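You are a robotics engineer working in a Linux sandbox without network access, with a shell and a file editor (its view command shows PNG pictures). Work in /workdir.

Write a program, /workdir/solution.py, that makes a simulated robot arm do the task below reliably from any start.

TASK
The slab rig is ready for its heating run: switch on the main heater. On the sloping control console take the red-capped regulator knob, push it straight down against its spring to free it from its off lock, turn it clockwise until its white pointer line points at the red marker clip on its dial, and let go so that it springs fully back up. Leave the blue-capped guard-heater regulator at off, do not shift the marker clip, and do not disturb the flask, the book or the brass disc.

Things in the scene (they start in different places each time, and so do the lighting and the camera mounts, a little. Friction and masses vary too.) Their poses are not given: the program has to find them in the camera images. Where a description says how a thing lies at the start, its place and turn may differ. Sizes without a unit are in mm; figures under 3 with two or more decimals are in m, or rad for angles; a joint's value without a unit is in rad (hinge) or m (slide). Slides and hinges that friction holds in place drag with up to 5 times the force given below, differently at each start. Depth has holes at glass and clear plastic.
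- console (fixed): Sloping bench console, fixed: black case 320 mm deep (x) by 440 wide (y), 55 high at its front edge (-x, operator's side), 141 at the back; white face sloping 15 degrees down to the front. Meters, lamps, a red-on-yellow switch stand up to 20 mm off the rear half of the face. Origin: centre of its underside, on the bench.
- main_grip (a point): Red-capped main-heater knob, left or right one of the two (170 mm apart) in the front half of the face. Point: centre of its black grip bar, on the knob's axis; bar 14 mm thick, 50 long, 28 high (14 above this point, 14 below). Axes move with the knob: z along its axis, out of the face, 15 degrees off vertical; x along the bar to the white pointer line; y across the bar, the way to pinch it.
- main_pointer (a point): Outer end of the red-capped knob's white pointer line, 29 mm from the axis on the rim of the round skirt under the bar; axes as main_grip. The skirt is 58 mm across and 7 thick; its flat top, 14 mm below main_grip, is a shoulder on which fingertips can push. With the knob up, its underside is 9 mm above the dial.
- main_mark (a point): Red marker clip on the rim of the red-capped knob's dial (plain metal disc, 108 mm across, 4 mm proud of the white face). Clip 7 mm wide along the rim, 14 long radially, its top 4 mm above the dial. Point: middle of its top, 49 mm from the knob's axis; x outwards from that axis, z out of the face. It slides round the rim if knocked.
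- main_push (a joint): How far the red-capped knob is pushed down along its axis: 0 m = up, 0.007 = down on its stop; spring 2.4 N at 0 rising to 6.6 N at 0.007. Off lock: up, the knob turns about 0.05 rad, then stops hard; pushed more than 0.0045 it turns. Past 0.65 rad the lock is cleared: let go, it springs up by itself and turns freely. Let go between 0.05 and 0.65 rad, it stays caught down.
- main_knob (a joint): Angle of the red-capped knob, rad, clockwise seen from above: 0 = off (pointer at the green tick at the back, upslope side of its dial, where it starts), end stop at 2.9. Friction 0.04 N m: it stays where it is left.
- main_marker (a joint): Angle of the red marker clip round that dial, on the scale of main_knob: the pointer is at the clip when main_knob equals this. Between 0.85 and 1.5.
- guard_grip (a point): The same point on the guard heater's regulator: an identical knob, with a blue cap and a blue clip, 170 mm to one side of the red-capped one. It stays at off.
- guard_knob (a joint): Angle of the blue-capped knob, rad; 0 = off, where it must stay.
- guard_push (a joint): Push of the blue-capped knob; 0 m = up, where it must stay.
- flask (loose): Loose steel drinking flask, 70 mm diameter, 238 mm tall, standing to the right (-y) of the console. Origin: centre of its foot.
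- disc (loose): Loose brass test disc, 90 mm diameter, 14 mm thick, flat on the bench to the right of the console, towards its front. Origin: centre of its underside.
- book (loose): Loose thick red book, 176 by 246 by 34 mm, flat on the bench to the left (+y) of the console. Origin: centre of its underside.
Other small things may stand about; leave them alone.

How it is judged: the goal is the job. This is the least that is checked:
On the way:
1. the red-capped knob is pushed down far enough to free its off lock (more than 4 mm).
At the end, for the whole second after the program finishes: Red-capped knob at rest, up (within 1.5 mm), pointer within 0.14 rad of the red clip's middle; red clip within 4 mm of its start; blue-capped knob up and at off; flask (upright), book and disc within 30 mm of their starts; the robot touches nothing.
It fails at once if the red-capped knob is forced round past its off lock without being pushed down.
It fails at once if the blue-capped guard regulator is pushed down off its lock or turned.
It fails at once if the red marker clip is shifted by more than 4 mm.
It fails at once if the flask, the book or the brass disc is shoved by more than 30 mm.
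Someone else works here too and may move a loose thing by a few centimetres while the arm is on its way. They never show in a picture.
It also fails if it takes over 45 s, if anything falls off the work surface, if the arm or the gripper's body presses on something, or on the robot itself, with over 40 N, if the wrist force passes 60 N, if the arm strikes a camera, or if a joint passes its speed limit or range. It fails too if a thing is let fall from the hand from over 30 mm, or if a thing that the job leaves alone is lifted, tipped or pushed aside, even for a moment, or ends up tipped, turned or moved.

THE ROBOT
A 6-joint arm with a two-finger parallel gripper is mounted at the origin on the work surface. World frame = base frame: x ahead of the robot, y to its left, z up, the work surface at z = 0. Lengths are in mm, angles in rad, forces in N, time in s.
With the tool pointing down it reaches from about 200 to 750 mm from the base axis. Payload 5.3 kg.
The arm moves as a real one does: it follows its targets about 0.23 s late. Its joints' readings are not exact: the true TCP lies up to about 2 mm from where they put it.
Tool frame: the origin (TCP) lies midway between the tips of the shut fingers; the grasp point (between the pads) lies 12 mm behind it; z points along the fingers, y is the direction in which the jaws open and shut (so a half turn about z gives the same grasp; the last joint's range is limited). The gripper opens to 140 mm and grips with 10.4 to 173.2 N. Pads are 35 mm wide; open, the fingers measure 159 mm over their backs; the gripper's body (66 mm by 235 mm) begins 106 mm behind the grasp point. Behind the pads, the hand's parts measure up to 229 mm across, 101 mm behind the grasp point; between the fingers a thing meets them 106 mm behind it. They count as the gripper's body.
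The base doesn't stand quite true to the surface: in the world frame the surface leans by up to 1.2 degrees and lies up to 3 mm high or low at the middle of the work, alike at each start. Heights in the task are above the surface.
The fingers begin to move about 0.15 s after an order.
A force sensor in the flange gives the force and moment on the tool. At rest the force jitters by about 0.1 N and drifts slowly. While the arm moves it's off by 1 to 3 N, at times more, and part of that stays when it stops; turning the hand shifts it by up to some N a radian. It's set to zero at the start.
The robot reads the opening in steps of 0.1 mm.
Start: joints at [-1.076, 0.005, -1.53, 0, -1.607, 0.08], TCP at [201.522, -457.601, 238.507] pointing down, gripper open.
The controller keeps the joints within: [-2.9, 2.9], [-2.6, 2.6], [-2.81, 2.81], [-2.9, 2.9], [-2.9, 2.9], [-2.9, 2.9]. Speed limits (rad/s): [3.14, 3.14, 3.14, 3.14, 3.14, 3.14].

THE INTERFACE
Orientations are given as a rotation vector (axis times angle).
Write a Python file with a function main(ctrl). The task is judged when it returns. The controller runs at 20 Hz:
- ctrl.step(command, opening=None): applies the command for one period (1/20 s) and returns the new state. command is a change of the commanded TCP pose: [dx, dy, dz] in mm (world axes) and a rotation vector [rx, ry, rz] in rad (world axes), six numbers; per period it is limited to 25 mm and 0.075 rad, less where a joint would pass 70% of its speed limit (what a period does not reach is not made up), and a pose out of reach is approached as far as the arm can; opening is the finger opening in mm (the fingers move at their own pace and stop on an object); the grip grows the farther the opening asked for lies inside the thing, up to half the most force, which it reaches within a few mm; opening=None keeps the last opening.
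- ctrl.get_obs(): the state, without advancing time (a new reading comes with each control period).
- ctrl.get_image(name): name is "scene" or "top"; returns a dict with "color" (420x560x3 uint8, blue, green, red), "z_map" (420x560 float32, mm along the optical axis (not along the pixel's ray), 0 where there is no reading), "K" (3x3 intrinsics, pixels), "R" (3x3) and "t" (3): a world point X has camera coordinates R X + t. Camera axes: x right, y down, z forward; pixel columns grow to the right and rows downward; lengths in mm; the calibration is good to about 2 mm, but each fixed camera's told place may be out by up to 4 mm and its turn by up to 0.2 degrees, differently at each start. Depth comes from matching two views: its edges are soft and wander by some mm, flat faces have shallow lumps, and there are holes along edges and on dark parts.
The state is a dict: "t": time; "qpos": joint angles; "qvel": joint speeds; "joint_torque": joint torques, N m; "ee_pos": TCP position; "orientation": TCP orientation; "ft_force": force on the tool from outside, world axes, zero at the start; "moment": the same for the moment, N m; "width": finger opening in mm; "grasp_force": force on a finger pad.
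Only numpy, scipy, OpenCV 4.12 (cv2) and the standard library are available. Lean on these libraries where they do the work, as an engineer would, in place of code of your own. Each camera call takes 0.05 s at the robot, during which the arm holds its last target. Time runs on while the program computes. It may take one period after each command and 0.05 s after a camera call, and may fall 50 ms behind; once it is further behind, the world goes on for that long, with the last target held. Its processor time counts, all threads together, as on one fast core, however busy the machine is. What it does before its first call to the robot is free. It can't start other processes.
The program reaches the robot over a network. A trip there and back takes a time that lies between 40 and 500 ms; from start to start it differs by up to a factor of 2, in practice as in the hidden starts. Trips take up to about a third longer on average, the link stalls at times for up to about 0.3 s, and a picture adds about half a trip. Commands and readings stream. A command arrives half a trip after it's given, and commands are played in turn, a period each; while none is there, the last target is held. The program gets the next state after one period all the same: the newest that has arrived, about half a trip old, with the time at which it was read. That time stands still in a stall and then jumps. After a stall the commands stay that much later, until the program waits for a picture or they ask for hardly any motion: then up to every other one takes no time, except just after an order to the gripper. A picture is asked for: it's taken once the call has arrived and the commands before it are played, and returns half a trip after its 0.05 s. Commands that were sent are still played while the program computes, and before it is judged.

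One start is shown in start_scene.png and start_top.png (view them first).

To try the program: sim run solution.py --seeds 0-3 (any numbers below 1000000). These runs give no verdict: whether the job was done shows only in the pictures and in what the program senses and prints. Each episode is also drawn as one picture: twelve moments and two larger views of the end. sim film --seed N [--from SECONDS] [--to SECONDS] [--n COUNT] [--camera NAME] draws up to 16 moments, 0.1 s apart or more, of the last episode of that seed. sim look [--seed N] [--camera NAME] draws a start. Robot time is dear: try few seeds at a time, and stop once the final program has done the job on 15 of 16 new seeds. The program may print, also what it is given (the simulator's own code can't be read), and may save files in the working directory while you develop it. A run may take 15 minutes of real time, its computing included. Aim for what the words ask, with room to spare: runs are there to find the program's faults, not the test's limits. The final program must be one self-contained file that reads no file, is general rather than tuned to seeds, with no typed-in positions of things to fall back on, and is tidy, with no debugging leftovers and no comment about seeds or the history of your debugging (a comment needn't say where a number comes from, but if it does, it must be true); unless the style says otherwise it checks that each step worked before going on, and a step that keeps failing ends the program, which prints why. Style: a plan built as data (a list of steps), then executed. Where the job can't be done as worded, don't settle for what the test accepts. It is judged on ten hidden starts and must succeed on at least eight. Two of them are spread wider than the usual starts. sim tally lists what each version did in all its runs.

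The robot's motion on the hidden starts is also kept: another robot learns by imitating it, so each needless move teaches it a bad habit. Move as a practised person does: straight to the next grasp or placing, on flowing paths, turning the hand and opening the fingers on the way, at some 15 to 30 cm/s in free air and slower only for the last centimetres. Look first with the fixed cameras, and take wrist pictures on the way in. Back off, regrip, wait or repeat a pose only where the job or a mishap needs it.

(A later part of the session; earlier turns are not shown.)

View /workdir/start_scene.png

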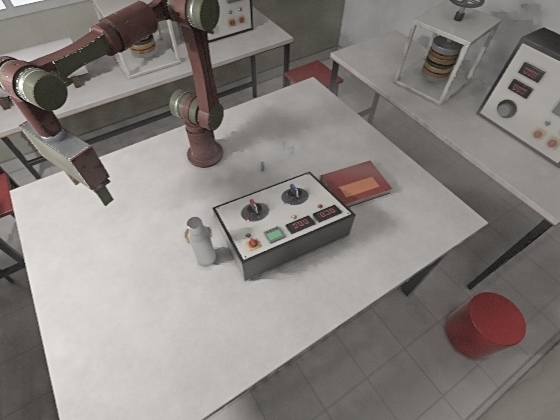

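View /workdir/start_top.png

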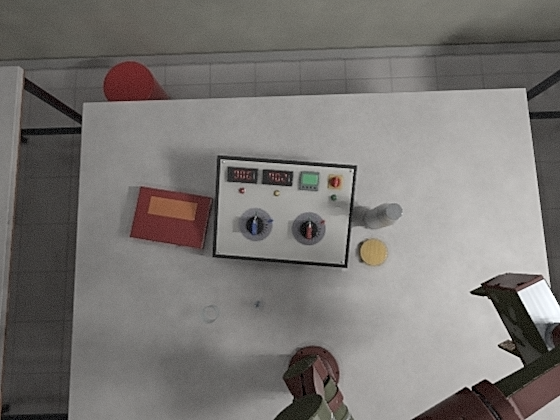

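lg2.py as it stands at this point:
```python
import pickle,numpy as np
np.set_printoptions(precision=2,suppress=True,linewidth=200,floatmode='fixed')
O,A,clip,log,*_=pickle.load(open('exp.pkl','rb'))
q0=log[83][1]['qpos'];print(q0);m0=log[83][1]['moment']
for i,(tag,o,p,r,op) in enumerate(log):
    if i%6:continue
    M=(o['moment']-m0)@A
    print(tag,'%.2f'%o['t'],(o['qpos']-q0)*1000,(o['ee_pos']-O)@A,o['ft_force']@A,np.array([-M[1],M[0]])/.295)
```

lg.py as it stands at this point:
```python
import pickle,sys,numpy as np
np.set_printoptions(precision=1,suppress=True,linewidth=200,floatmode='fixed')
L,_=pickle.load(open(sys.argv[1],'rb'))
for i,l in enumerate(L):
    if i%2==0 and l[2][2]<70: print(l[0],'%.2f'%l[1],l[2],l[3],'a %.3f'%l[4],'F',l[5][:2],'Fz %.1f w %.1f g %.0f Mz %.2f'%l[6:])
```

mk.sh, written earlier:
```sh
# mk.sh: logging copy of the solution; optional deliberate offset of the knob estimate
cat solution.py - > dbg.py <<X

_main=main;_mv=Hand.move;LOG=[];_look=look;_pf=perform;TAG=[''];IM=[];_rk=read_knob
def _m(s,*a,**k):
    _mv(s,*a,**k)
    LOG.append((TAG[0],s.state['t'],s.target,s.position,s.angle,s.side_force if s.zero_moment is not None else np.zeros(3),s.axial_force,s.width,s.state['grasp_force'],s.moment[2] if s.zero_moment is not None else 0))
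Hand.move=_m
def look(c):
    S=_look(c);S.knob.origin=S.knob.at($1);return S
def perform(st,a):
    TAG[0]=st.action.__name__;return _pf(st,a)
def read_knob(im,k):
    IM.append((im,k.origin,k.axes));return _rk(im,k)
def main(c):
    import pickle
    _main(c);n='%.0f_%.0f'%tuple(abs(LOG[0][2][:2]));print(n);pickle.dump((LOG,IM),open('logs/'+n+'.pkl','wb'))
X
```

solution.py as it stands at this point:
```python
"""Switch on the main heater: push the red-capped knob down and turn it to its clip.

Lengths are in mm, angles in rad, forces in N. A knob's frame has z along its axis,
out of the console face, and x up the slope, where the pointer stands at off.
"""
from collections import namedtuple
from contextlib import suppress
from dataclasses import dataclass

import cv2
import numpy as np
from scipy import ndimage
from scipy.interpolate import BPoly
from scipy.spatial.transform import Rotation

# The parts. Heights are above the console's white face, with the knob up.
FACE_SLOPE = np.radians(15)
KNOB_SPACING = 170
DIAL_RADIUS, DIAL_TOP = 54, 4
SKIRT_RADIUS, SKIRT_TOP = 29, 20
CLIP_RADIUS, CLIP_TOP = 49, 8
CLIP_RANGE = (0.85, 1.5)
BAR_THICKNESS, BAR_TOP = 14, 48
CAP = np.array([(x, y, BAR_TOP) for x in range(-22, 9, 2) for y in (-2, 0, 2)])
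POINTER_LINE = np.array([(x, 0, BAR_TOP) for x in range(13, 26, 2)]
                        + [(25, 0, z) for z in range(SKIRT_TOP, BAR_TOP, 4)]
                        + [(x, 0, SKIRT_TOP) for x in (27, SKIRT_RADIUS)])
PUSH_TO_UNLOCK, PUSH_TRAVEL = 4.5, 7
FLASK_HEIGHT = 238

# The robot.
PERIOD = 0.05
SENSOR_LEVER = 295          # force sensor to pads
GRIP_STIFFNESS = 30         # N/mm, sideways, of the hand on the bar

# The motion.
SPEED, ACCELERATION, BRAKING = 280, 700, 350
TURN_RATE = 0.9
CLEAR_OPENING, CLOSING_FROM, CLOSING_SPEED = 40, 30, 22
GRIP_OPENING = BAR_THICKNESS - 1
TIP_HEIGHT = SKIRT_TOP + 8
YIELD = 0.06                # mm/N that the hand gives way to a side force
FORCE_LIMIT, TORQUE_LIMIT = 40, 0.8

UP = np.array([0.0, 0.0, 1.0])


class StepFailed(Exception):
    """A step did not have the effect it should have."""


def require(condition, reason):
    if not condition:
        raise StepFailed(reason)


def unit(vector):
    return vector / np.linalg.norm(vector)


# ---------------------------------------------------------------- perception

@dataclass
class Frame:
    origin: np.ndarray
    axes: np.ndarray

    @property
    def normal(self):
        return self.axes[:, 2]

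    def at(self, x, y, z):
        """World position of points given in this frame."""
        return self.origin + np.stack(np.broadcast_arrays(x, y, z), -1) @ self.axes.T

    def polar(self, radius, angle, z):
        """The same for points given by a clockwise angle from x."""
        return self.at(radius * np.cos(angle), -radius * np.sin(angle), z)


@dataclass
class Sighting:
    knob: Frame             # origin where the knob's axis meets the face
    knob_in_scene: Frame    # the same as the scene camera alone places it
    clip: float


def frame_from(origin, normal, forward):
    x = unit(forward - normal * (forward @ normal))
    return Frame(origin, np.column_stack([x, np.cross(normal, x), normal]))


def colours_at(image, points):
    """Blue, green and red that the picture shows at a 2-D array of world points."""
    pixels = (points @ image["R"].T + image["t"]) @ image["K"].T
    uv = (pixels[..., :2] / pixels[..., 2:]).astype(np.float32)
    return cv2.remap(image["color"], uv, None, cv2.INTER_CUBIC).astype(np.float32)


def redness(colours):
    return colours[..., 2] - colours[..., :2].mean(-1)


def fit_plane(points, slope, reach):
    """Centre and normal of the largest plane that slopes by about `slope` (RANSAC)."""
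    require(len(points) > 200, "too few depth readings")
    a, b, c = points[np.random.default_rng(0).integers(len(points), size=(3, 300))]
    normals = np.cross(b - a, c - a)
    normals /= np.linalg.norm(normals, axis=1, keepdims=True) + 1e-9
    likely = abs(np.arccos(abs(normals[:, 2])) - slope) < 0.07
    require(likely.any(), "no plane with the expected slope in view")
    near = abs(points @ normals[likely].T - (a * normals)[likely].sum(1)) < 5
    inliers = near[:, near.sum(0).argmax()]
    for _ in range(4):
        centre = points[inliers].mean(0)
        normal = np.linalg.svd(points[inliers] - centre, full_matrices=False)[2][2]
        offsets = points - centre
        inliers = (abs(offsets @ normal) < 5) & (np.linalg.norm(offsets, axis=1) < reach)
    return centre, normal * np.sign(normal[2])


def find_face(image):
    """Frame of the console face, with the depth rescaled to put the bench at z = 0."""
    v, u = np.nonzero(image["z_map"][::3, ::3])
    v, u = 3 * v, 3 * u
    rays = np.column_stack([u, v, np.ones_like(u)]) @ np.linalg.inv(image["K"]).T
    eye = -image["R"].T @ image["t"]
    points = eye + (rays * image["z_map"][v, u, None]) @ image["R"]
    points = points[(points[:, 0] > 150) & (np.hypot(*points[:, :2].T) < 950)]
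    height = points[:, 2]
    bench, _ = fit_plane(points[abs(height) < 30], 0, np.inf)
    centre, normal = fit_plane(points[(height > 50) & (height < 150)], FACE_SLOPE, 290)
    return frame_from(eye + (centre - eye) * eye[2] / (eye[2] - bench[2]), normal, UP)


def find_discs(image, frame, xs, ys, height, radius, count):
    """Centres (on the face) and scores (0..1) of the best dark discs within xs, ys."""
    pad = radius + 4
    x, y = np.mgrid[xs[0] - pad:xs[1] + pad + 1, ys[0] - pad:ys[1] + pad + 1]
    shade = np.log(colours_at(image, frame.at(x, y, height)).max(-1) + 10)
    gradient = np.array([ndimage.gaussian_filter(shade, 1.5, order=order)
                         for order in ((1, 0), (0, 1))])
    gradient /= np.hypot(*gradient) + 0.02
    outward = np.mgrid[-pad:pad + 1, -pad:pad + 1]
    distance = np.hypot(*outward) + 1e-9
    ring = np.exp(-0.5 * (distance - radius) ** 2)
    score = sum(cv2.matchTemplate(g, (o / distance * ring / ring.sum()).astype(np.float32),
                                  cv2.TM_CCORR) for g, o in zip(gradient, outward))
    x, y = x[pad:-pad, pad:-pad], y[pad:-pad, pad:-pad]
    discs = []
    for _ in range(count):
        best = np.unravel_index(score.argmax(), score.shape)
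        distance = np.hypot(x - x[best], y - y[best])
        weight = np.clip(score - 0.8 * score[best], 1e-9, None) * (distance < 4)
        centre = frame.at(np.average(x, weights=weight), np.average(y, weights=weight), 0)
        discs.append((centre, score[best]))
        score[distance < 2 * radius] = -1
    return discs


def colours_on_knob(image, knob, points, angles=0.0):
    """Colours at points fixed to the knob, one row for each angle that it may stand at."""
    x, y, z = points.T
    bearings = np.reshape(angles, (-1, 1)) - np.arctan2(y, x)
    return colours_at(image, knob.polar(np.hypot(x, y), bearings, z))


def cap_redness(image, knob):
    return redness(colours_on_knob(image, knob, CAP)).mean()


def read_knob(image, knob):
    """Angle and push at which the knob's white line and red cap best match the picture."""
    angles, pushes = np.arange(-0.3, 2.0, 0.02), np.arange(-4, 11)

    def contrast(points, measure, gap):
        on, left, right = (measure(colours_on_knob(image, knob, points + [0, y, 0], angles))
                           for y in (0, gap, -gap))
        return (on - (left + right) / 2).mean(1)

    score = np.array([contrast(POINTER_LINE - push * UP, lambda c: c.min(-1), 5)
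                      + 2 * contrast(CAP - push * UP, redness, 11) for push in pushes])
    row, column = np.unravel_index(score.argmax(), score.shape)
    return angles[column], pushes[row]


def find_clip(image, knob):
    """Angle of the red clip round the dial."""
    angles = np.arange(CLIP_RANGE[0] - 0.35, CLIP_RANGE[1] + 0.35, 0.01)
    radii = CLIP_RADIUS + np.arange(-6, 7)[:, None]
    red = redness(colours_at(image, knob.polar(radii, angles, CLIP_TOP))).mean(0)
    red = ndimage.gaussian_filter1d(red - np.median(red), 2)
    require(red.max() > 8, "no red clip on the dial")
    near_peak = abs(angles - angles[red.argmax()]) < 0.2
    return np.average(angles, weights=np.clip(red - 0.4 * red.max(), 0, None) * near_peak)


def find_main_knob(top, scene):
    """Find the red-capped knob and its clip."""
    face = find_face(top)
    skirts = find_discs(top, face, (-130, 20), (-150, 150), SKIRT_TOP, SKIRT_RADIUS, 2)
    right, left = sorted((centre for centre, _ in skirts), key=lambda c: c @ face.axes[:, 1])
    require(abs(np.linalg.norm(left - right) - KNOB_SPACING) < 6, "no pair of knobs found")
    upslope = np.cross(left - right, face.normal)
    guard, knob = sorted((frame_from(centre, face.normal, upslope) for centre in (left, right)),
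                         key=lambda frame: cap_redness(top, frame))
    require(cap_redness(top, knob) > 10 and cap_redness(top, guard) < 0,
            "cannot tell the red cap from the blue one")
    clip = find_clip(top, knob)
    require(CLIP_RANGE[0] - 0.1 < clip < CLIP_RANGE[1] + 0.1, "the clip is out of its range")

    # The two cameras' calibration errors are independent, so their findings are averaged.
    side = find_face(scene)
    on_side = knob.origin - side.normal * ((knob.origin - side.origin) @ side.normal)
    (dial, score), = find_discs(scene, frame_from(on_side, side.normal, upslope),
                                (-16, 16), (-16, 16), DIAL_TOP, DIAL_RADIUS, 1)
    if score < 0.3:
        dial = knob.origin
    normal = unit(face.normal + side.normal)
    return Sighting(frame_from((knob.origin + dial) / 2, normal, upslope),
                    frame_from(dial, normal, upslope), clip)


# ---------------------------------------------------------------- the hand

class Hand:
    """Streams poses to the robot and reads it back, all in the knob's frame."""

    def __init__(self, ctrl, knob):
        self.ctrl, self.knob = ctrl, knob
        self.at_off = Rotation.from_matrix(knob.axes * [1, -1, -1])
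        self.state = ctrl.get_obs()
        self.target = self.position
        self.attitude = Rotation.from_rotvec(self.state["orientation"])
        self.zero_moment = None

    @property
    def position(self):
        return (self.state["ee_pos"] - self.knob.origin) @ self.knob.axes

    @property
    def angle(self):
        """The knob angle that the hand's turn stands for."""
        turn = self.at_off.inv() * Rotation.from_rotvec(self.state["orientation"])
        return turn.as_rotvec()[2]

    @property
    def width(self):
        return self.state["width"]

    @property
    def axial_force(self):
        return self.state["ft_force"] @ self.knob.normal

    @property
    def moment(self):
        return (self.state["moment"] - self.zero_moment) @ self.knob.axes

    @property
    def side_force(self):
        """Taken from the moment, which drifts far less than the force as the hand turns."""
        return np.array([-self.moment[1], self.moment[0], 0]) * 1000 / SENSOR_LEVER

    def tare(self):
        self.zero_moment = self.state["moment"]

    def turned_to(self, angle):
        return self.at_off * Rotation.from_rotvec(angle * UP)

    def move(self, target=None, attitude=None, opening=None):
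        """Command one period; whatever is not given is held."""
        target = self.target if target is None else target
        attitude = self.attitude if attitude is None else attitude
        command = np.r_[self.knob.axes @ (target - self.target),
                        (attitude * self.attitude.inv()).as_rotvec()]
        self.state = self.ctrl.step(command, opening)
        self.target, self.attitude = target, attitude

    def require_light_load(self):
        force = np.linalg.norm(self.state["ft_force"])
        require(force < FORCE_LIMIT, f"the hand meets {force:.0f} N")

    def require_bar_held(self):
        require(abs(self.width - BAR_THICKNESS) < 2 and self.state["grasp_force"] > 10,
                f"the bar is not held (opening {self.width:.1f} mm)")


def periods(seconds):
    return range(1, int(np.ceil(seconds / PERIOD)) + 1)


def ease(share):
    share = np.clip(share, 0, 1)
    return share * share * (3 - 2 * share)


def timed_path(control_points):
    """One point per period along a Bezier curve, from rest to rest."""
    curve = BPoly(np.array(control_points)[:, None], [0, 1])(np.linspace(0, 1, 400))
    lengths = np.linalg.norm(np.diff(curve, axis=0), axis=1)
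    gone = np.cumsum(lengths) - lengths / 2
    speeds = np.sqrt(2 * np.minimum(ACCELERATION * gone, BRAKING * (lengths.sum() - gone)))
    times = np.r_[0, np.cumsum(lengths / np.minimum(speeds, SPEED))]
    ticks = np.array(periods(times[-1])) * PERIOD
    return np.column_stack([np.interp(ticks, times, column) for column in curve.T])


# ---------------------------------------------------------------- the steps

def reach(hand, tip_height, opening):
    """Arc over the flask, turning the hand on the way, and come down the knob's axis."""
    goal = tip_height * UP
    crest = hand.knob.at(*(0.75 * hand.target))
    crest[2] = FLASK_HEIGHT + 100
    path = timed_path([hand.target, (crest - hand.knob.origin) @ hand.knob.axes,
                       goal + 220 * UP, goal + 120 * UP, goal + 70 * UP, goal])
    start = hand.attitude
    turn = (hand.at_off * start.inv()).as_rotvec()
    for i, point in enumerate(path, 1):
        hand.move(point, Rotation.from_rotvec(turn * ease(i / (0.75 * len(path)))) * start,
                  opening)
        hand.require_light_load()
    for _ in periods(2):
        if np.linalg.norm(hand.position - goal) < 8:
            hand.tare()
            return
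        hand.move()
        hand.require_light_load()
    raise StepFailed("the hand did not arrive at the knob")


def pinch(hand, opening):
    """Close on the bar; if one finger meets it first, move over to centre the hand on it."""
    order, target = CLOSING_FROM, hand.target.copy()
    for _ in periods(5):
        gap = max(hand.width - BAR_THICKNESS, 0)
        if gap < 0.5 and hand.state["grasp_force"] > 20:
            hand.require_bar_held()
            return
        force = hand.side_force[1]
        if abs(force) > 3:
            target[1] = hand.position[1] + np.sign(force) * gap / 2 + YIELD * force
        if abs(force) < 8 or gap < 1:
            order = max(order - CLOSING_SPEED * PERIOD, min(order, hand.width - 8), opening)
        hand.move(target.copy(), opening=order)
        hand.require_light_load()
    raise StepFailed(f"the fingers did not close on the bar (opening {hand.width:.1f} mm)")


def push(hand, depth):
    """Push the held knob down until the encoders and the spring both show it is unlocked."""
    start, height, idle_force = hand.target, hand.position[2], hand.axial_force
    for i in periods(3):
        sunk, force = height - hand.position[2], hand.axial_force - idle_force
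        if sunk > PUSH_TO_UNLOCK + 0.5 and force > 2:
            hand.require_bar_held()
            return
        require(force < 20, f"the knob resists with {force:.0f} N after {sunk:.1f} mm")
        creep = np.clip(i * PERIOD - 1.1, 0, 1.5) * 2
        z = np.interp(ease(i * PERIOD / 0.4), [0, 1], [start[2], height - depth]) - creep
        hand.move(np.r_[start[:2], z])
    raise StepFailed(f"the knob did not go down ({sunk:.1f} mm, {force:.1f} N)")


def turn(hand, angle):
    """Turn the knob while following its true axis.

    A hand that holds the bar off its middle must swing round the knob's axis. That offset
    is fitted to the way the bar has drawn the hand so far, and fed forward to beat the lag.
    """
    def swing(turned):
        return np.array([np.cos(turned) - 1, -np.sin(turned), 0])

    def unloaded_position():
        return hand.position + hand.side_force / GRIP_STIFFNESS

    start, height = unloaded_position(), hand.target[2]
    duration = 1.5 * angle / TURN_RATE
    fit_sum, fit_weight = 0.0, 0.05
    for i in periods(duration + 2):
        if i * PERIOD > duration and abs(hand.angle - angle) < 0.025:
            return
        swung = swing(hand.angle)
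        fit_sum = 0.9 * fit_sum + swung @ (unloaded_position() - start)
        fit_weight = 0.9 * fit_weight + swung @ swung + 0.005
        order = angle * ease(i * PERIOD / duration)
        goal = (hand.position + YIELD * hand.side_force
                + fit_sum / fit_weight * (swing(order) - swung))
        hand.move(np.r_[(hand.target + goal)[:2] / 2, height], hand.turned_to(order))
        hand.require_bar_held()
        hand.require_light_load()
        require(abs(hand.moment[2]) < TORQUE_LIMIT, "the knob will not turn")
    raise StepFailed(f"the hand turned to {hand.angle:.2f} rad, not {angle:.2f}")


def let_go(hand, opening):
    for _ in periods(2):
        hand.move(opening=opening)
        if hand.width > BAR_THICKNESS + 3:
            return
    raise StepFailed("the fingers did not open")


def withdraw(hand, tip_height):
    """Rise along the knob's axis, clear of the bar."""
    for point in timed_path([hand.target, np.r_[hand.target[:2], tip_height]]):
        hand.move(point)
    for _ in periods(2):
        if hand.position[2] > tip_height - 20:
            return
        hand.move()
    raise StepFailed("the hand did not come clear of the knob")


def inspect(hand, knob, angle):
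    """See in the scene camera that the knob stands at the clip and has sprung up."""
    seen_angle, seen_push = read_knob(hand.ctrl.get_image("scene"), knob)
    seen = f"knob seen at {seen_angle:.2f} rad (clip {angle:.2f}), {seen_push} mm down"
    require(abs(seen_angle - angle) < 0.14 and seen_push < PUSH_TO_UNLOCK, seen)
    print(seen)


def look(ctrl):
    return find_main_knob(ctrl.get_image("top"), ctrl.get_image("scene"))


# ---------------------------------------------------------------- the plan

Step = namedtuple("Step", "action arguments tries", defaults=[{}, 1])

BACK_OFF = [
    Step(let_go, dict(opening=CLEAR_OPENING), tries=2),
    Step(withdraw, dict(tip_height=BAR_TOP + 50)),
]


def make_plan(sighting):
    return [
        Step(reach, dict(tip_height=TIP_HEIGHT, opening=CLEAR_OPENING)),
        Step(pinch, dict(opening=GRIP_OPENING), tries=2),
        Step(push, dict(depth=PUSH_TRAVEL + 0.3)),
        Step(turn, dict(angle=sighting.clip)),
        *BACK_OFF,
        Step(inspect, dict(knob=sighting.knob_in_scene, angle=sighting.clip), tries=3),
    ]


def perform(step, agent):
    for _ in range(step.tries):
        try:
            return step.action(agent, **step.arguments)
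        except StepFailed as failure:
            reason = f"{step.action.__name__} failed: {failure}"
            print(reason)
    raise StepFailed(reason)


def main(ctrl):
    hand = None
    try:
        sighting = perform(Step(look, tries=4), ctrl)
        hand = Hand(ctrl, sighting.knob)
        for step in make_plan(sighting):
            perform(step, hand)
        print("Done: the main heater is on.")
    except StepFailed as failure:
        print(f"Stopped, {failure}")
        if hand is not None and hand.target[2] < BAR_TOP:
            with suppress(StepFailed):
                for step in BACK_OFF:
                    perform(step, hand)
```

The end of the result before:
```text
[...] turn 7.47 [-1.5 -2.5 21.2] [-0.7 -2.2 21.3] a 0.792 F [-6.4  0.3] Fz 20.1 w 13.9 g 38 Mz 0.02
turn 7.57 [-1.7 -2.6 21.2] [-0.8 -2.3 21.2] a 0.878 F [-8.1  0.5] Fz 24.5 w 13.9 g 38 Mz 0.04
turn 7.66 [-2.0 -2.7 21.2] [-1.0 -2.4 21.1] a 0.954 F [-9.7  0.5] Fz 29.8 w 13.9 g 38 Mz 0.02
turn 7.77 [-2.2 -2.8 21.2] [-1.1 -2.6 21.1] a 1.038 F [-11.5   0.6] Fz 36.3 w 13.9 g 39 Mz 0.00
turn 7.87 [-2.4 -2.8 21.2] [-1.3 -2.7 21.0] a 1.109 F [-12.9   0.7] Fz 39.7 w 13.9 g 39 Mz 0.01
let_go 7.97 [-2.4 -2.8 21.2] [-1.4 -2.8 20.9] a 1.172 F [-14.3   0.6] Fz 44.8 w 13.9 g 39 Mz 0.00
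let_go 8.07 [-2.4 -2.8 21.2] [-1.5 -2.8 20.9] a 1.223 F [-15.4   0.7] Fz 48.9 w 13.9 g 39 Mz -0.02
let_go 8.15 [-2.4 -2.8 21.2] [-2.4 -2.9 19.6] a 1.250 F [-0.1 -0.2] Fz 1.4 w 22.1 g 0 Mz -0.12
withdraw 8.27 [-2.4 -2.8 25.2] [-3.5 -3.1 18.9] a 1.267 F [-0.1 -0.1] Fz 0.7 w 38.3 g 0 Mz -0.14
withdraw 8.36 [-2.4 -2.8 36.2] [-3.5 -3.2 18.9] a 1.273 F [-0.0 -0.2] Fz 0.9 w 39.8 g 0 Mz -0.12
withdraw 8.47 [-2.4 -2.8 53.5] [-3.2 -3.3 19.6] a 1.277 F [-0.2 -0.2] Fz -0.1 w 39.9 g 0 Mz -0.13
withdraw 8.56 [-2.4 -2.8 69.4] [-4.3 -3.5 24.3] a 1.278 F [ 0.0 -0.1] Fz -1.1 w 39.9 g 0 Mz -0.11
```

```bash
cd /workdir; cat > lg2.py <<'E'
import pickle,numpy as np
np.set_printoptions(precision=1,suppress=True,linewidth=200,floatmode='fixed')
O,A,clip,log,*_=pickle.load(open('exp.pkl','rb'))
q0=log[83][1]['qpos'];m0=log[83][1]['moment'];t0=log[83][1]['joint_torque'];print(t0)
for i,(tag,o,p,r,op) in enumerate(log):
    if i%3 or i<66 or 105<i<140:continue
    print(tag,'%.2f'%o['t'],(o['qpos']-q0)[:5]*1000,'tau',(o['joint_torque']-t0)[:5],((p-O)@A)[2].round(1),(o['ee_pos']-O)@A,o['ft_force']@A)
E
python3 lg2.py
```

```text
[ -3.9 -16.5  18.8  -5.5   6.0  -0.3]
app 3.55 [ -0.0 -40.5  20.6   4.4 -59.5] tau [11.1  0.7  0.8  0.1  0.2] 31.1 [-0.3  1.0 60.6] [ 2.9  7.5 -0.5]
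app 3.71 [ -0.0 -18.9   9.6   2.0 -28.8] tau [ 8.8 -0.5  0.8 -0.0  0.1] 28.0 [-0.3  0.7 43.5] [ 2.9  7.2 -0.5]
wait 3.86 [ -0.0  -6.6   3.5   0.9 -10.9] tau [ 6.9 -1.1  0.7 -0.0  0.0] 28.0 [-0.2  0.7 33.9] [2.4 7.2 0.3]
wait 4.01 [ 0.0 -1.7  1.1  0.3 -3.3] tau [ 5.0 -0.6  0.3  0.0 -0.0] 28.0 [-0.1  0.7 30.0] [2.2 7.6 0.5]
wait 4.17 [ 0.0 -0.4  0.3  0.1 -0.8] tau [ 3.0 -0.1  0.0 -0.0  0.0] 28.0 [ 0.1  0.6 28.9] [2.3 7.5 0.6]
wait 4.32 [-0.0 -0.1  0.1  0.0 -0.1] tau [ 1.2  0.0 -0.0 -0.0  0.0] 28.0 [ 0.2  0.6 28.7] [2.5 7.2 0.7]
close 4.46 [ 0.0  0.0  0.0 -0.0  0.0] tau [-0.6  0.0  0.0 -0.0  0.0] 28.0 [ 0.2  0.6 28.6] [2.1 7.2 0.8]
close 4.62 [ 0.0  0.1 -0.1 -0.0  0.1] tau [-2.7  0.0 -0.0  0.0  0.0] 28.0 [ 0.1  0.6 28.5] [2.2 7.2 0.5]
close 4.76 [-0.0  0.1 -0.1 -0.0  0.1] tau [-4.4  0.0 -0.0  0.0  0.0] 28.0 [ 0.1  0.6 28.5] [2.3 7.2 0.6]
close 4.91 [-0.5  0.1 -0.1 -0.5  0.1] tau [-4.9  0.1 -0.0  0.5  0.0] 28.0 [ 0.1  0.1 28.5] [1.4 8.6 1.6]
close 5.06 [-0.5  0.1 -0.1 -0.5  0.1] tau [-5.8  0.1 -0.0  0.4  0.1] 28.0 [ 0.1  0.1 28.5] [1.6 9.9 2.0]
close 5.21 [-0.6  0.1 -0.1 -0.4  0.1] tau [-6.7  0.2  0.0  0.5  0.1] 28.0 [ 0.1  0.0 28.5] [ 1.6 11.1  2.0]
close 5.37 [-0.7  0.1 -0.1 -0.4  0.1] tau [-7.4  0.2 -0.0  0.5  0.1] 28.0 [ 0.1  0.0 28.5] [ 1.7 12.4  2.3]
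close 5.52 [-0.7  0.1 -0.1 -0.4  0.1] tau [-7.4  0.2 -0.0  0.5  0.1] 28.0 [ 0.1  0.0 28.5] [ 1.6 12.1  2.3]
y0 7.31 [-1.1  0.1 -0.1 -0.2  0.2] tau [-6.5  0.2 -0.0  0.5  0.1] 28.0 [ 0.1 -0.2 28.5] [ 1.9 17.3  2.6]
push 7.47 [-1.1  0.1 -0.1 -0.2  0.2] tau [-6.5  0.2 -0.0  0.5  0.1] 28.0 [ 0.1 -0.2 28.5] [ 1.7 17.1  2.6]
push 7.62 [-1.1  0.1 -0.1 -0.2  0.1] tau [-6.5  0.5 -0.1  0.5  0.1] 26.1 [ 0.1 -0.2 28.5] [ 1.5 17.5  2.2]
push 7.77 [-1.0  0.5 -0.2 -0.3  0.6] tau [-6.7  0.6 -0.2  0.5  0.7] 24.2 [ 0.2 -0.2 28.2] [ 1.2 16.8  3.6]
push 7.92 [-1.1  2.6 -1.3 -0.3  3.8] tau [-6.9  1.0 -0.4  0.4  0.4] 22.3 [ 0.1 -0.1 26.5] [ 0.6 15.2  4.0]
push 8.07 [-1.1  4.7 -2.3 -0.4  7.0] tau [-7.1  1.4 -0.6  0.4  0.6] 21.0 [ 0.1 -0.1 24.9] [ 1.0 14.7  5.1]
push 8.21 [-1.1  6.8 -3.3 -0.4 10.0] tau [-7.3  1.4 -0.7  0.4  0.7] 21.0 [ 0.1 -0.0 23.3] [ 1.1 13.3  5.5]
push 8.36 [-1.1  8.0 -3.8 -0.4 11.7] tau [-7.3  1.7 -0.9  0.4  0.8] 21.0 [ 0.1 -0.0 22.4] [ 0.5 11.6  6.4]
push 8.51 [-1.1  8.3 -4.0 -0.4 12.2] tau [-7.3  1.8 -0.9  0.4  0.9] 21.0 [ 0.1 -0.0 22.1] [ 0.4 11.7  6.8]
push 8.65 [-1.1  8.4 -4.1 -0.4 12.4] tau [-7.3  1.8 -0.9  0.4  0.9] 20.0 [ 0.1 -0.0 22.0] [ 0.3 11.9  6.7]
push 8.82 [-1.1  8.6 -4.1 -0.5 12.6] tau [-7.4  2.1 -1.0  0.3  1.0] 20.0 [ 0.1 -0.0 21.9] [ 0.0 11.4  7.2]
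push 8.97 [-1.1  9.3 -4.4 -0.5 13.5] tau [-7.4  3.0 -1.3  0.4  1.1] 20.0 [ 0.1 -0.0 21.4] [-0.4 11.3  9.7]
push 9.11 [-1.1  9.3 -4.4 -0.5 13.5] tau [-7.5  3.3 -1.5  0.3  1.4] 20.0 [ 0.1 -0.0 21.4] [-0.4 11.2 10.1]
turn 9.27 [-1.1  9.2 -4.4 -0.5 13.5] tau [-7.4  3.4 -1.5  0.3  1.5] 20.0 [ 0.1 -0.0 21.4] [-0.2 11.5 10.3]
turn 9.41 [-1.1  9.3 -4.4 -0.5 13.5] tau [-7.4  3.4 -1.5  0.4  1.5] 20.0 [ 0.1 -0.0 21.4] [-0.2 11.5 10.6]
turn 9.57 [-1.2  9.3 -4.4 -0.5 13.5] tau [-7.4  3.4 -1.5  0.3  1.5] 20.0 [ 0.1 -0.0 21.4] [-0.2 11.1 10.5]
turn 9.71 [-1.1  9.3 -4.4 -0.5 13.5] tau [-7.4  3.4 -1.5  0.3  1.5] 20.0 [ 0.1 -0.0 21.4] [ 0.5 10.6 10.3]
turn 9.87 [-1.4  9.2 -4.4 -0.5 13.5] tau [-6.4  3.4 -1.5  0.3  1.5] 20.0 [ 0.1 -0.2 21.4] [-0.2 10.0  9.7]
turn 10.02 [-1.6  9.3 -4.4 -0.6 13.5] tau [-5.6  3.5 -1.5  0.2  1.5] 20.0 [ 0.1 -0.3 21.4] [-0.2  9.4  9.6]
turn 10.16 [-1.8  9.3 -4.4 -0.6 13.5] tau [-4.8  3.6 -1.4  0.1  1.5] 20.0 [ 0.1 -0.5 21.4] [-0.8  6.7 11.0]
turn 10.31 [-2.2  9.3 -4.4 -0.6 13.4] tau [-3.8  3.7 -1.4  0.0  1.5] 20.0 [ 0.1 -0.8 21.4] [-1.2  4.7 10.6]
turn 10.46 [-2.5  9.3 -4.5 -0.7 13.3] tau [-2.9  3.9 -1.2 -0.1  1.4] 20.0 [ 0.0 -1.0 21.4] [-3.4  3.2 12.2]
turn 10.62 [-2.6  9.2 -4.7 -1.5 13.2] tau [-3.1  4.1 -0.3  0.6  1.3] 20.0 [-0.2 -1.3 21.3] [-5.1  2.7 14.7]
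turn 10.77 [-2.6  9.2 -4.9 -2.1 13.2] tau [-2.9  4.4  0.3  1.0  1.2] 20.0 [-0.2 -1.6 21.3] [-9.5  2.1 18.3]
turn 10.91 [-2.6  9.2 -5.1 -2.7 13.0] tau [-2.8  4.7  0.9  1.3  1.2] 20.0 [-0.4 -1.8 21.2] [-11.8   0.6  22.1]
turn 11.06 [-2.7  9.2 -5.2 -3.2 12.9] tau [-2.7  5.0  1.5  1.6  1.1] 20.0 [-0.5 -2.0 21.2] [-16.4  -0.5  26.5]
turn 11.22 [-2.6  9.2 -5.4 -3.6 12.8] tau [-2.7  5.3  2.2  1.9  0.9] 20.0 [-0.7 -2.2 21.2] [-19.7  -2.2  30.1]
turn 11.37 [-2.6  9.2 -5.6 -3.9 12.7] tau [-2.6  5.5  2.7  2.1  0.9] 20.0 [-0.8 -2.3 21.1] [-21.8  -3.1  33.9]
turn 11.50 [-2.6  9.2 -5.6 -4.1 12.3] tau [-2.6  5.8  2.8  2.1  1.1] 20.0 [-1.0 -2.4 21.1] [-23.7  -4.2  33.3]
turn 11.67 [-2.6  9.2 -5.6 -4.3 11.9] tau [-2.6  5.9  3.0  2.3  1.4] 20.0 [-1.1 -2.5 21.1] [-25.6  -5.4  33.3]
turn 11.81 [-2.7  9.2 -5.6 -4.3 11.4] tau [-2.6  6.0  3.0  2.3  1.6] 20.0 [-1.3 -2.5 21.1] [-24.7  -4.7  32.8]
turn 11.96 [-2.7  9.1 -5.6 -4.4 11.4] tau [-2.6  6.1  3.1  2.3  1.6] 20.0 [-1.3 -2.6 21.1] [-25.0  -5.5  33.8]
turn 12.12 [-2.9  9.1 -5.6 -4.2 11.4] tau [-2.0  6.1  3.1  2.3  1.6] 20.0 [-1.4 -2.6 21.1] [-25.8  -2.7  34.1]
turn 12.26 [-2.9  9.1 -5.6 -4.3 11.4] tau [-2.0  6.1  3.1  2.3  1.6] 20.0 [-1.3 -2.6 21.1] [-25.9  -2.4  34.3]
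open 12.42 [-2.9  9.2 -5.7 -4.3 11.4] tau [-2.0  6.1  3.1  2.3  1.6] 20.0 [-1.4 -2.6 21.1] [-26.0  -3.0  34.4]
open 12.56 [-2.8  9.4 -5.5 -4.2 12.1] tau [-2.0  3.4  3.1  2.3  1.6] 20.0 [-1.0 -2.6 21.1] [-8.6 -0.8 10.5]
open 12.72 [-2.8 11.0 -5.5 -4.1 14.3] tau [-0.6 -0.5  4.3  3.2 -0.0] 20.0 [-0.6 -2.5 20.1] [-0.4  1.1  1.7]
open 12.86 [-2.8 11.3 -5.5 -4.1 14.4] tau [ 1.7 -0.4  6.1  4.5 -0.0] 20.0 [-0.7 -2.5 19.9] [-0.4  1.2  1.6]
open 13.01 [-2.9 11.4 -5.5 -4.1 14.4] tau [ 4.1 -0.3  8.1  5.9  0.0] 20.0 [-0.7 -2.5 19.9] [-0.4  0.9  1.4]
up 13.16 [-2.9 11.4 -5.5 -4.2 14.4] tau [ 6.5 -0.3 10.0  7.3 -0.0] 20.0 [-0.7 -2.5 19.9] [-0.5  0.9  1.4]
up 13.31 [-2.8 11.4 -5.5 -4.1 14.4] tau [ 8.9 -0.5 12.0  8.5 -0.0] 25.4 [-0.7 -2.4 19.9] [-0.0  0.6  1.5]
up 13.45 [-2.8 11.4 -5.5 -2.0 14.4] tau [ 11.6 -14.6  17.6   7.6  -3.2] 38.9 [-0.8 -1.7 19.8] [0.0 0.3 1.5]
up 13.61 [-2.5  8.9 -2.9 -1.5  6.4] tau [ 12.4 -40.9  24.0   7.6  -8.7] 56.8 [-1.7 -1.5 22.3] [-0.5  0.1 -1.2]
up 13.76 [ -0.8  -8.6   7.8  -1.1 -21.6] tau [ 12.2 -37.1  22.6   7.6  -8.8] 75.4 [-1.2 -0.8 37.0] [ 0.7  0.4 -0.5]
up 13.91 [  0.7 -31.4  22.0  -0.8 -55.4] tau [ 12.1 -34.6  22.3   7.7  -8.8] 90.9 [ 0.1 -0.4 56.2] [-0.1  0.0 -0.2]
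up 14.06 [  1.8 -52.3  36.8  -0.5 -89.6] tau [ 12.1 -32.7  22.0   7.6  -8.6] 99.4 [ 0.6 -0.2 74.9] [0.1 0.7 0.7]
up 14.22 [   2.7  -68.2   50.3   -0.3 -118.4] tau [ 12.1 -30.9  21.6   7.7  -8.5] 100.0 [ 0.7 -0.2 90.1] [0.1 0.3 1.1]
up 14.37 [   3.1  -75.5   57.0   -0.3 -132.8] tau [ 12.1 -31.0  21.8   7.7  -8.4] 100.0 [ 0.4 -0.2 97.4] [-0.8  0.9  0.9]
up 14.50 [   3.1  -77.4   58.9   -0.2 -137.3] tau [ 12.1 -31.8  22.3   7.6  -8.4] 100.0 [ 0.1 -0.3 99.4] [-0.8  1.4 -0.4]
```

```bash
cd /workdir; python3 - <<'E'
s=open('solution.py').read()
s=s.replace("GRIP_OPENING = BAR_THICKNESS - 1","GRIP_OPENING = BAR_THICKNESS - 0.6")
s=s.replace('''hand.state["grasp_force"] > 20:''','''hand.state["grasp_force"] > 12:''').replace('''self.state["grasp_force"] > 10,''','''self.state["grasp_force"] > 5,''')
s=s.replace("PUSH_TO_UNLOCK, PUSH_TRAVEL = 4.5, 7","PUSH_TO_UNLOCK, LOCK_CLEARED = 4.5, 0.65")
s=s.replace("depth=PUSH_TRAVEL + 0.3","depth=PUSH_TO_UNLOCK + 1.4")
s=s.replace('''        z = np.interp(ease(i * PERIOD / 0.4), [0, 1], [start[2], height - depth]) - creep
        hand.move(np.r_[start[:2], z])
''','''        hand.move(start - (depth * ease(i * PERIOD / 0.3) + creep) * UP)
''')
s=s.replace("def turn(hand, angle):","def turn(hand, angle, relief):").replace("Step(turn, dict(angle=sighting.clip))","Step(turn, dict(angle=sighting.clip, relief=3))")
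s=s.replace('''        hand.move(np.r_[(hand.target + goal)[:2] / 2, height], hand.turned_to(order))
''','''        rise = relief * ease((order - LOCK_CLEARED + 0.25) / 0.5)
        hand.move(np.r_[(hand.target + goal)[:2] / 2, height + rise], hand.turned_to(order))
''')
s=s.replace("FORCE_LIMIT, TORQUE_LIMIT = 40","FORCE_LIMIT, TORQUE_LIMIT = 48")
open('solution.py','w').write(s)
E
sed -i 's/l\[2\]\[2\]<70/l[2][2]<70 and l[0]!="reach" and l[7]<28/' lg.py
for o in 2,4,0 -7,-4,0; do rm -f logs/*; sh mk.sh $o; sim run dbg.py --seeds 1; python3 lg.py logs/*.pkl; done
```

```text
seed 1: ran (11.07 s, 0.05 s of it while the program computed)
  peaks (forces smoothed over 0.04 s; joint_speed as a share of its limit): {'wrist_N': 20.32, 'joint_speed': 0.28}
  printed:
    knob seen at 1.32 rad (clip 1.34), -3 mm down
    Done: the main heater is on.
    520_499
seed 1 drawn, picture: /workdir/pics/film_11_1.png
1 run
pinch 4.82 [ 0.0  0.0 28.0] [ 0.1  0.2 28.5] a -0.001 F [-0.0  0.1] Fz 0.6 w 26.4 g 0 Mz -0.02
pinch 4.91 [ 0.0  0.0 28.0] [ 0.1  0.1 28.5] a -0.001 F [-0.0  0.0] Fz 0.8 w 24.4 g 0 Mz -0.01
pinch 5.02 [ 0.0  0.0 28.0] [ 0.1  0.1 28.4] a -0.001 F [-0.2 -1.1] Fz 1.4 w 22.0 g 1 Mz -0.00
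pinch 5.12 [ 0.0 -3.9 28.0] [ 0.1 -0.6 28.5] a -0.002 F [-0.6 -5.1] Fz 1.6 w 19.8 g 3 Mz 0.04
pinch 5.21 [ 0.0 -3.8 28.0] [ 0.1 -1.3 28.5] a -0.003 F [-1.0 -8.8] Fz 1.8 w 17.8 g 5 Mz 0.10
pinch 5.31 [ 0.0 -3.8 28.0] [ 0.2 -2.6 28.5] a -0.001 F [-0.9 -7.0] Fz 1.3 w 15.7 g 4 Mz 0.10
pinch 5.42 [ 0.0 -3.9 28.0] [ 0.1 -3.7 28.5] a -0.001 F [-1.3 -1.8] Fz 1.0 w 13.9 g 20 Mz 0.07
push 5.52 [ 0.0 -3.9 26.5] [ 0.1 -3.8 28.5] a -0.003 F [-1.2  2.8] Fz 2.1 w 13.9 g 23 Mz -0.02
push 5.61 [ 0.0 -3.9 23.6] [ 0.1 -3.8 28.4] a -0.003 F [0.0 1.9] Fz 2.7 w 13.9 g 23 Mz -0.01
push 5.71 [ 0.0 -3.9 22.1] [ 0.2 -3.9 28.1] a -0.002 F [-1.6  1.9] Fz 2.7 w 13.9 g 23 Mz 0.01
push 5.81 [ 0.0 -3.9 22.1] [ 0.1 -3.9 26.5] a -0.002 F [-2.4  2.2] Fz 3.8 w 13.9 g 23 Mz 0.04
push 5.91 [ 0.0 -3.9 22.1] [ 0.2 -4.0 24.6] a -0.001 F [-2.3  2.7] Fz 4.5 w 13.9 g 23 Mz 0.06
push 6.02 [ 0.0 -3.9 22.1] [ 0.2 -4.0 23.5] a -0.000 F [-2.6  3.1] Fz 5.3 w 13.9 g 23 Mz 0.05
turn 6.12 [ 0.0 -3.9 22.1] [ 0.1 -4.0 23.0] a -0.000 F [-2.7  3.4] Fz 5.8 w 13.9 g 23 Mz 0.05
turn 6.22 [-0.0 -3.8 22.1] [ 0.2 -4.0 22.9] a -0.000 F [-2.8  3.5] Fz 6.1 w 13.9 g 23 Mz 0.05
turn 6.31 [ 0.0 -3.8 22.1] [ 0.1 -4.0 22.8] a -0.000 F [-2.8  3.4] Fz 6.2 w 13.9 g 23 Mz 0.05
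turn 6.41 [-0.0 -3.8 22.1] [ 0.1 -4.0 22.7] a 0.005 F [-2.8  2.9] Fz 6.6 w 13.9 g 23 Mz 0.06
turn 6.51 [-0.0 -3.9 22.1] [ 0.1 -4.1 22.7] a 0.024 F [-2.7  1.1] Fz 5.8 w 13.9 g 23 Mz 0.06
turn 6.61 [-0.0 -4.0 22.1] [ 0.2 -4.2 22.7] a 0.055 F [-2.6  1.1] Fz 5.4 w 13.9 g 23 Mz 0.06
turn 6.71 [-0.0 -4.3 22.1] [ 0.1 -4.4 22.7] a 0.096 F [-2.6  0.5] Fz 7.4 w 13.9 g 23 Mz 0.06
turn 6.81 [-0.1 -4.7 22.1] [ 0.1 -4.6 22.6] a 0.147 F [-2.8 -0.1] Fz 5.1 w 13.9 g 23 Mz 0.09
turn 6.92 [-0.3 -5.3 22.1] [ 0.1 -5.0 22.6] a 0.214 F [-3.0 -0.5] Fz 5.6 w 13.9 g 23 Mz 0.07
turn 7.02 [-0.4 -5.9 22.6] [ 0.0 -5.3 22.6] a 0.284 F [-3.0 -0.1] Fz 5.8 w 13.9 g 23 Mz 0.04
turn 7.11 [-0.7 -6.4 23.3] [-0.1 -5.7 22.5] a 0.354 F [-3.0  0.7] Fz 6.6 w 13.9 g 23 Mz 0.04
turn 7.22 [-1.0 -6.8 24.1] [-0.3 -6.1 22.4] a 0.442 F [-3.1  1.8] Fz 5.6 w 13.9 g 23 Mz 0.04
turn 7.31 [-1.3 -7.2 24.7] [-0.4 -6.5 22.3] a 0.520 F [-3.4  2.4] Fz 6.9 w 13.9 g 23 Mz 0.03
turn 7.41 [-1.6 -7.5 25.1] [-0.7 -6.9 22.1] a 0.607 F [-3.7  2.9] Fz 6.9 w 13.9 g 23 Mz 0.02
turn 7.52 [-2.0 -7.8 25.1] [-1.0 -7.3 22.0] a 0.702 F [-3.9  3.1] Fz 7.3 w 13.9 g 23 Mz 0.02
turn 7.62 [-2.3 -8.0 25.1] [-1.3 -7.6 21.8] a 0.790 F [-3.5  3.4] Fz 5.6 w 13.9 g 23 Mz 0.01
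turn 7.72 [-2.6 -8.2 25.1] [-1.6 -7.9 21.6] a 0.876 F [-2.5  2.1] Fz 7.3 w 13.9 g 23 Mz -0.01
turn 7.81 [-2.9 -8.4 25.1] [-1.9 -8.1 21.4] a 0.952 F [-3.5  2.5] Fz 11.9 w 13.9 g 23 Mz -0.01
turn 7.92 [-3.2 -8.6 25.1] [-2.1 -8.4 21.3] a 1.036 F [-6.8  3.0] Fz 20.1 w 13.9 g 23 Mz -0.02
turn 8.02 [-3.5 -8.6 25.1] [-2.4 -8.5 21.3] a 1.107 F [-7.1  2.9] Fz 19.5 w 13.9 g 23 Mz -0.01
turn 8.12 [-3.7 -8.7 25.1] [-2.7 -8.7 21.3] a 1.171 F [-6.0  2.9] Fz 18.1 w 13.9 g 23 Mz -0.02
turn 8.21 [-3.8 -8.7 25.1] [-3.0 -8.8 21.3] a 1.221 F [-4.8  3.0] Fz 15.6 w 13.9 g 23 Mz -0.03
turn 8.32 [-3.8 -8.7 25.1] [-3.3 -8.8 21.3] a 1.268 F [-3.8  3.0] Fz 15.5 w 13.9 g 23 Mz -0.05
turn 8.42 [-3.8 -8.7 25.1] [-3.4 -8.9 21.4] a 1.299 F [-3.2  3.1] Fz 15.2 w 13.9 g 23 Mz -0.05
turn 8.51 [-3.8 -8.7 25.1] [-3.5 -8.9 21.4] a 1.316 F [-3.0  3.1] Fz 15.0 w 13.9 g 23 Mz -0.04
let_go 8.61 [-3.8 -8.7 25.1] [-3.5 -8.9 21.4] a 1.325 F [-3.2  3.1] Fz 15.0 w 13.9 g 23 Mz -0.05
let_go 8.72 [-3.8 -8.7 25.1] [-3.6 -9.0 21.4] a 1.330 F [-3.2  3.2] Fz 14.9 w 13.9 g 23 Mz -0.06
let_go 8.82 [-3.8 -8.7 25.1] [-4.4 -9.4 20.8] a 1.332 F [-0.2 -0.1] Fz 1.1 w 26.1 g 0 Mz -0.14
seed 1: ran (11.28 s)
  peaks (forces smoothed over 0.04 s; joint_speed as a share of its limit): {'wrist_N': 18.24, 'joint_speed': 0.28}
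  printed:
    knob seen at 1.32 rad (clip 1.34), -3 mm down
    Done: the main heater is on.
    511_491
seed 1 drawn, picture: /workdir/pics/film_12_1.png
1 run
pinch 4.66 [ 0.0  0.0 28.0] [ 0.1  0.1 28.5] a -0.001 F [ 0.0 -0.0] Fz 0.5 w 27.6 g 0 Mz 0.00
pinch 4.76 [ 0.0  0.0 28.0] [ 0.1  0.1 28.5] a -0.001 F [-0.0  0.0] Fz 0.6 w 25.5 g 0 Mz 0.01
pinch 4.87 [ 0.0  0.0 28.0] [ 0.1  0.0 28.5] a -0.001 F [ 0.1 -0.0] Fz 0.6 w 23.0 g 0 Mz 0.00
pinch 4.96 [ 0.0  0.0 28.0] [ 0.2  0.2 28.5] a -0.001 F [-0.3  6.2] Fz 2.2 w 21.2 g 3 Mz 0.10
pinch 5.06 [ 0.0  4.0 28.0] [ 0.2  0.5 28.4] a -0.001 F [-0.9 16.0] Fz 2.5 w 19.0 g 9 Mz 0.16
pinch 5.16 [ 0.0  4.0 28.0] [ 0.2  1.6 28.5] a -0.001 F [-1.0 15.6] Fz 2.9 w 16.9 g 9 Mz 0.16
pinch 5.26 [ 0.0  4.1 28.0] [ 0.2  3.1 28.5] a -0.000 F [-0.7  8.6] Fz 2.2 w 15.0 g 5 Mz 0.13
pinch 5.37 [ 0.0  4.1 28.0] [ 0.2  3.7 28.5] a 0.001 F [-0.5  4.4] Fz 1.8 w 14.5 g 2 Mz 0.09
pinch 5.47 [ 0.0  4.2 28.0] [ 0.2  3.8 28.5] a 0.002 F [-0.6  3.1] Fz 1.3 w 14.5 g 2 Mz 0.07
pinch 5.55 [ 0.0  4.2 28.0] [ 0.2  3.7 28.5] a 0.001 F [-1.2  4.9] Fz 0.8 w 14.3 g 3 Mz 0.09
push 5.67 [ 0.0  4.2 27.6] [ 0.2  3.9 28.5] a 0.001 F [0.1 3.7] Fz 2.8 w 13.9 g 23 Mz 0.09
push 5.75 [ 0.0  4.2 25.1] [ 0.2  3.9 28.5] a 0.001 F [-0.5  4.6] Fz 2.5 w 13.9 g 23 Mz 0.09
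push 5.86 [ 0.0  4.2 22.5] [ 0.2  3.9 28.5] a 0.001 F [-0.6  4.5] Fz 2.3 w 13.9 g 23 Mz 0.05
push 5.96 [ 0.0  4.2 22.1] [ 0.2  3.9 27.3] a 0.001 F [-0.5  4.4] Fz 3.5 w 13.9 g 23 Mz 0.08
push 6.06 [ 0.0  4.2 22.1] [ 0.2  3.9 25.5] a 0.001 F [-0.6  4.4] Fz 4.6 w 13.9 g 23 Mz 0.07
push 6.17 [ 0.0  4.2 22.1] [ 0.2  3.9 24.1] a 0.001 F [-0.7  4.3] Fz 5.0 w 13.9 g 23 Mz 0.04
push 6.27 [ 0.0  4.2 22.1] [ 0.2  3.9 23.4] a 0.000 F [-1.0  4.3] Fz 5.7 w 13.9 g 23 Mz 0.07
turn 6.36 [ 0.1  4.1 22.1] [ 0.2  3.9 23.2] a 0.000 F [-1.1  4.2] Fz 5.5 w 13.9 g 23 Mz 0.05
turn 6.46 [ 0.1  4.1 22.1] [ 0.2  3.9 23.1] a 0.001 F [-1.2  4.2] Fz 5.9 w 13.9 g 23 Mz 0.07
turn 6.56 [ 0.1  4.1 22.1] [ 0.2  3.9 22.9] a 0.004 F [-1.2  4.5] Fz 5.6 w 13.9 g 23 Mz 0.11
turn 6.66 [ 0.1  4.1 22.1] [ 0.2  3.9 22.9] a 0.017 F [-1.1  5.2] Fz 5.9 w 13.9 g 23 Mz 0.11
turn 6.76 [ 0.1  4.2 22.1] [ 0.2  3.9 22.9] a 0.040 F [-1.2  6.7] Fz 6.3 w 13.9 g 23 Mz 0.11
turn 6.87 [ 0.1  4.4 22.1] [ 0.2  4.1 22.9] a 0.079 F [-1.3  7.7] Fz 5.3 w 13.9 g 23 Mz 0.11
turn 6.97 [ 0.2  4.7 22.1] [ 0.2  4.3 22.8] a 0.126 F [-0.9  7.1] Fz 6.6 w 13.9 g 23 Mz 0.13
turn 7.06 [ 0.3  5.0 22.1] [ 0.2  4.4 22.9] a 0.178 F [-0.5  7.0] Fz 5.3 w 13.9 g 23 Mz 0.11
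turn 7.17 [ 0.4  5.4 22.3] [ 0.2  4.7 22.9] a 0.249 F [0.3 6.8] Fz 5.1 w 13.9 g 23 Mz 0.12
turn 7.27 [ 0.6  5.8 22.9] [ 0.3  5.0 22.9] a 0.322 F [0.5 6.0] Fz 5.9 w 13.9 g 23 Mz 0.11
turn 7.37 [ 0.8  6.2 23.7] [ 0.4  5.3 22.9] a 0.402 F [0.8 4.8] Fz 7.1 w 13.9 g 23 Mz 0.10
turn 7.47 [ 1.0  6.5 24.4] [ 0.5  5.6 22.9] a 0.486 F [2.4 5.8] Fz 6.5 w 13.9 g 23 Mz 0.08
turn 7.57 [ 1.3  6.8 25.0] [ 0.6  5.9 23.0] a 0.572 F [4.6 5.8] Fz 5.6 w 13.9 g 23 Mz 0.10
turn 7.66 [ 1.6  7.1 25.1] [ 0.7  6.2 23.0] a 0.653 F [7.0 5.7] Fz 6.1 w 13.9 g 23 Mz 0.08
turn 7.77 [ 2.0  7.3 25.1] [ 0.9  6.4 23.1] a 0.749 F [10.2  5.8] Fz 6.7 w 13.9 g 23 Mz 0.08
turn 7.87 [ 2.3  7.4 25.1] [ 1.1  6.7 23.3] a 0.836 F [8.8 5.5] Fz 4.8 w 13.9 g 23 Mz 0.08
turn 7.97 [ 2.5  7.6 25.1] [ 1.4  6.9 23.5] a 0.920 F [7.2 5.2] Fz 5.2 w 13.9 g 23 Mz 0.05
turn 8.07 [ 2.7  7.7 25.1] [ 1.7  7.1 23.7] a 1.000 F [5.7 5.0] Fz 5.3 w 13.9 g 23 Mz 0.03
turn 8.15 [ 2.8  7.8 25.1] [ 1.8  7.2 23.6] a 1.063 F [5.9 5.1] Fz 5.1 w 13.9 g 23 Mz 0.03
turn 8.27 [ 3.0  7.9 25.1] [ 2.1  7.4 23.5] a 1.142 F [5.5 4.9] Fz 5.2 w 13.9 g 23 Mz -0.01
turn 8.36 [ 3.1  7.9 25.1] [ 2.4  7.5 23.5] a 1.197 F [5.3 4.8] Fz 5.3 w 13.9 g 23 Mz 0.00
turn 8.47 [ 3.1  7.9 25.1] [ 2.5  7.6 23.4] a 1.250 F [5.0 4.7] Fz 5.2 w 13.9 g 23 Mz -0.01
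turn 8.56 [ 3.2  7.9 25.1] [ 2.7  7.6 23.3] a 1.285 F [4.7 4.7] Fz 5.3 w 13.9 g 23 Mz -0.00
turn 8.65 [ 3.2  7.9 25.1] [ 2.8  7.6 23.3] a 1.308 F [4.8 4.6] Fz 5.2 w 13.9 g 23 Mz -0.01
let_go 8.77 [ 3.2  7.9 25.1] [ 2.8  7.6 23.3] a 1.324 F [4.5 4.6] Fz 5.2 w 13.9 g 23 Mz -0.03
let_go 8.85 [ 3.2  7.9 25.1] [ 2.8  7.6 23.2] a 1.330 F [4.5 4.5] Fz 5.5 w 13.9 g 23 Mz -0.02
let_go 8.97 [ 3.2  7.9 25.1] [ 2.7  7.5 23.2] a 1.333 F [ 0.1 -0.3] Fz 2.5 w 16.1 g 0 Mz -0.13
```

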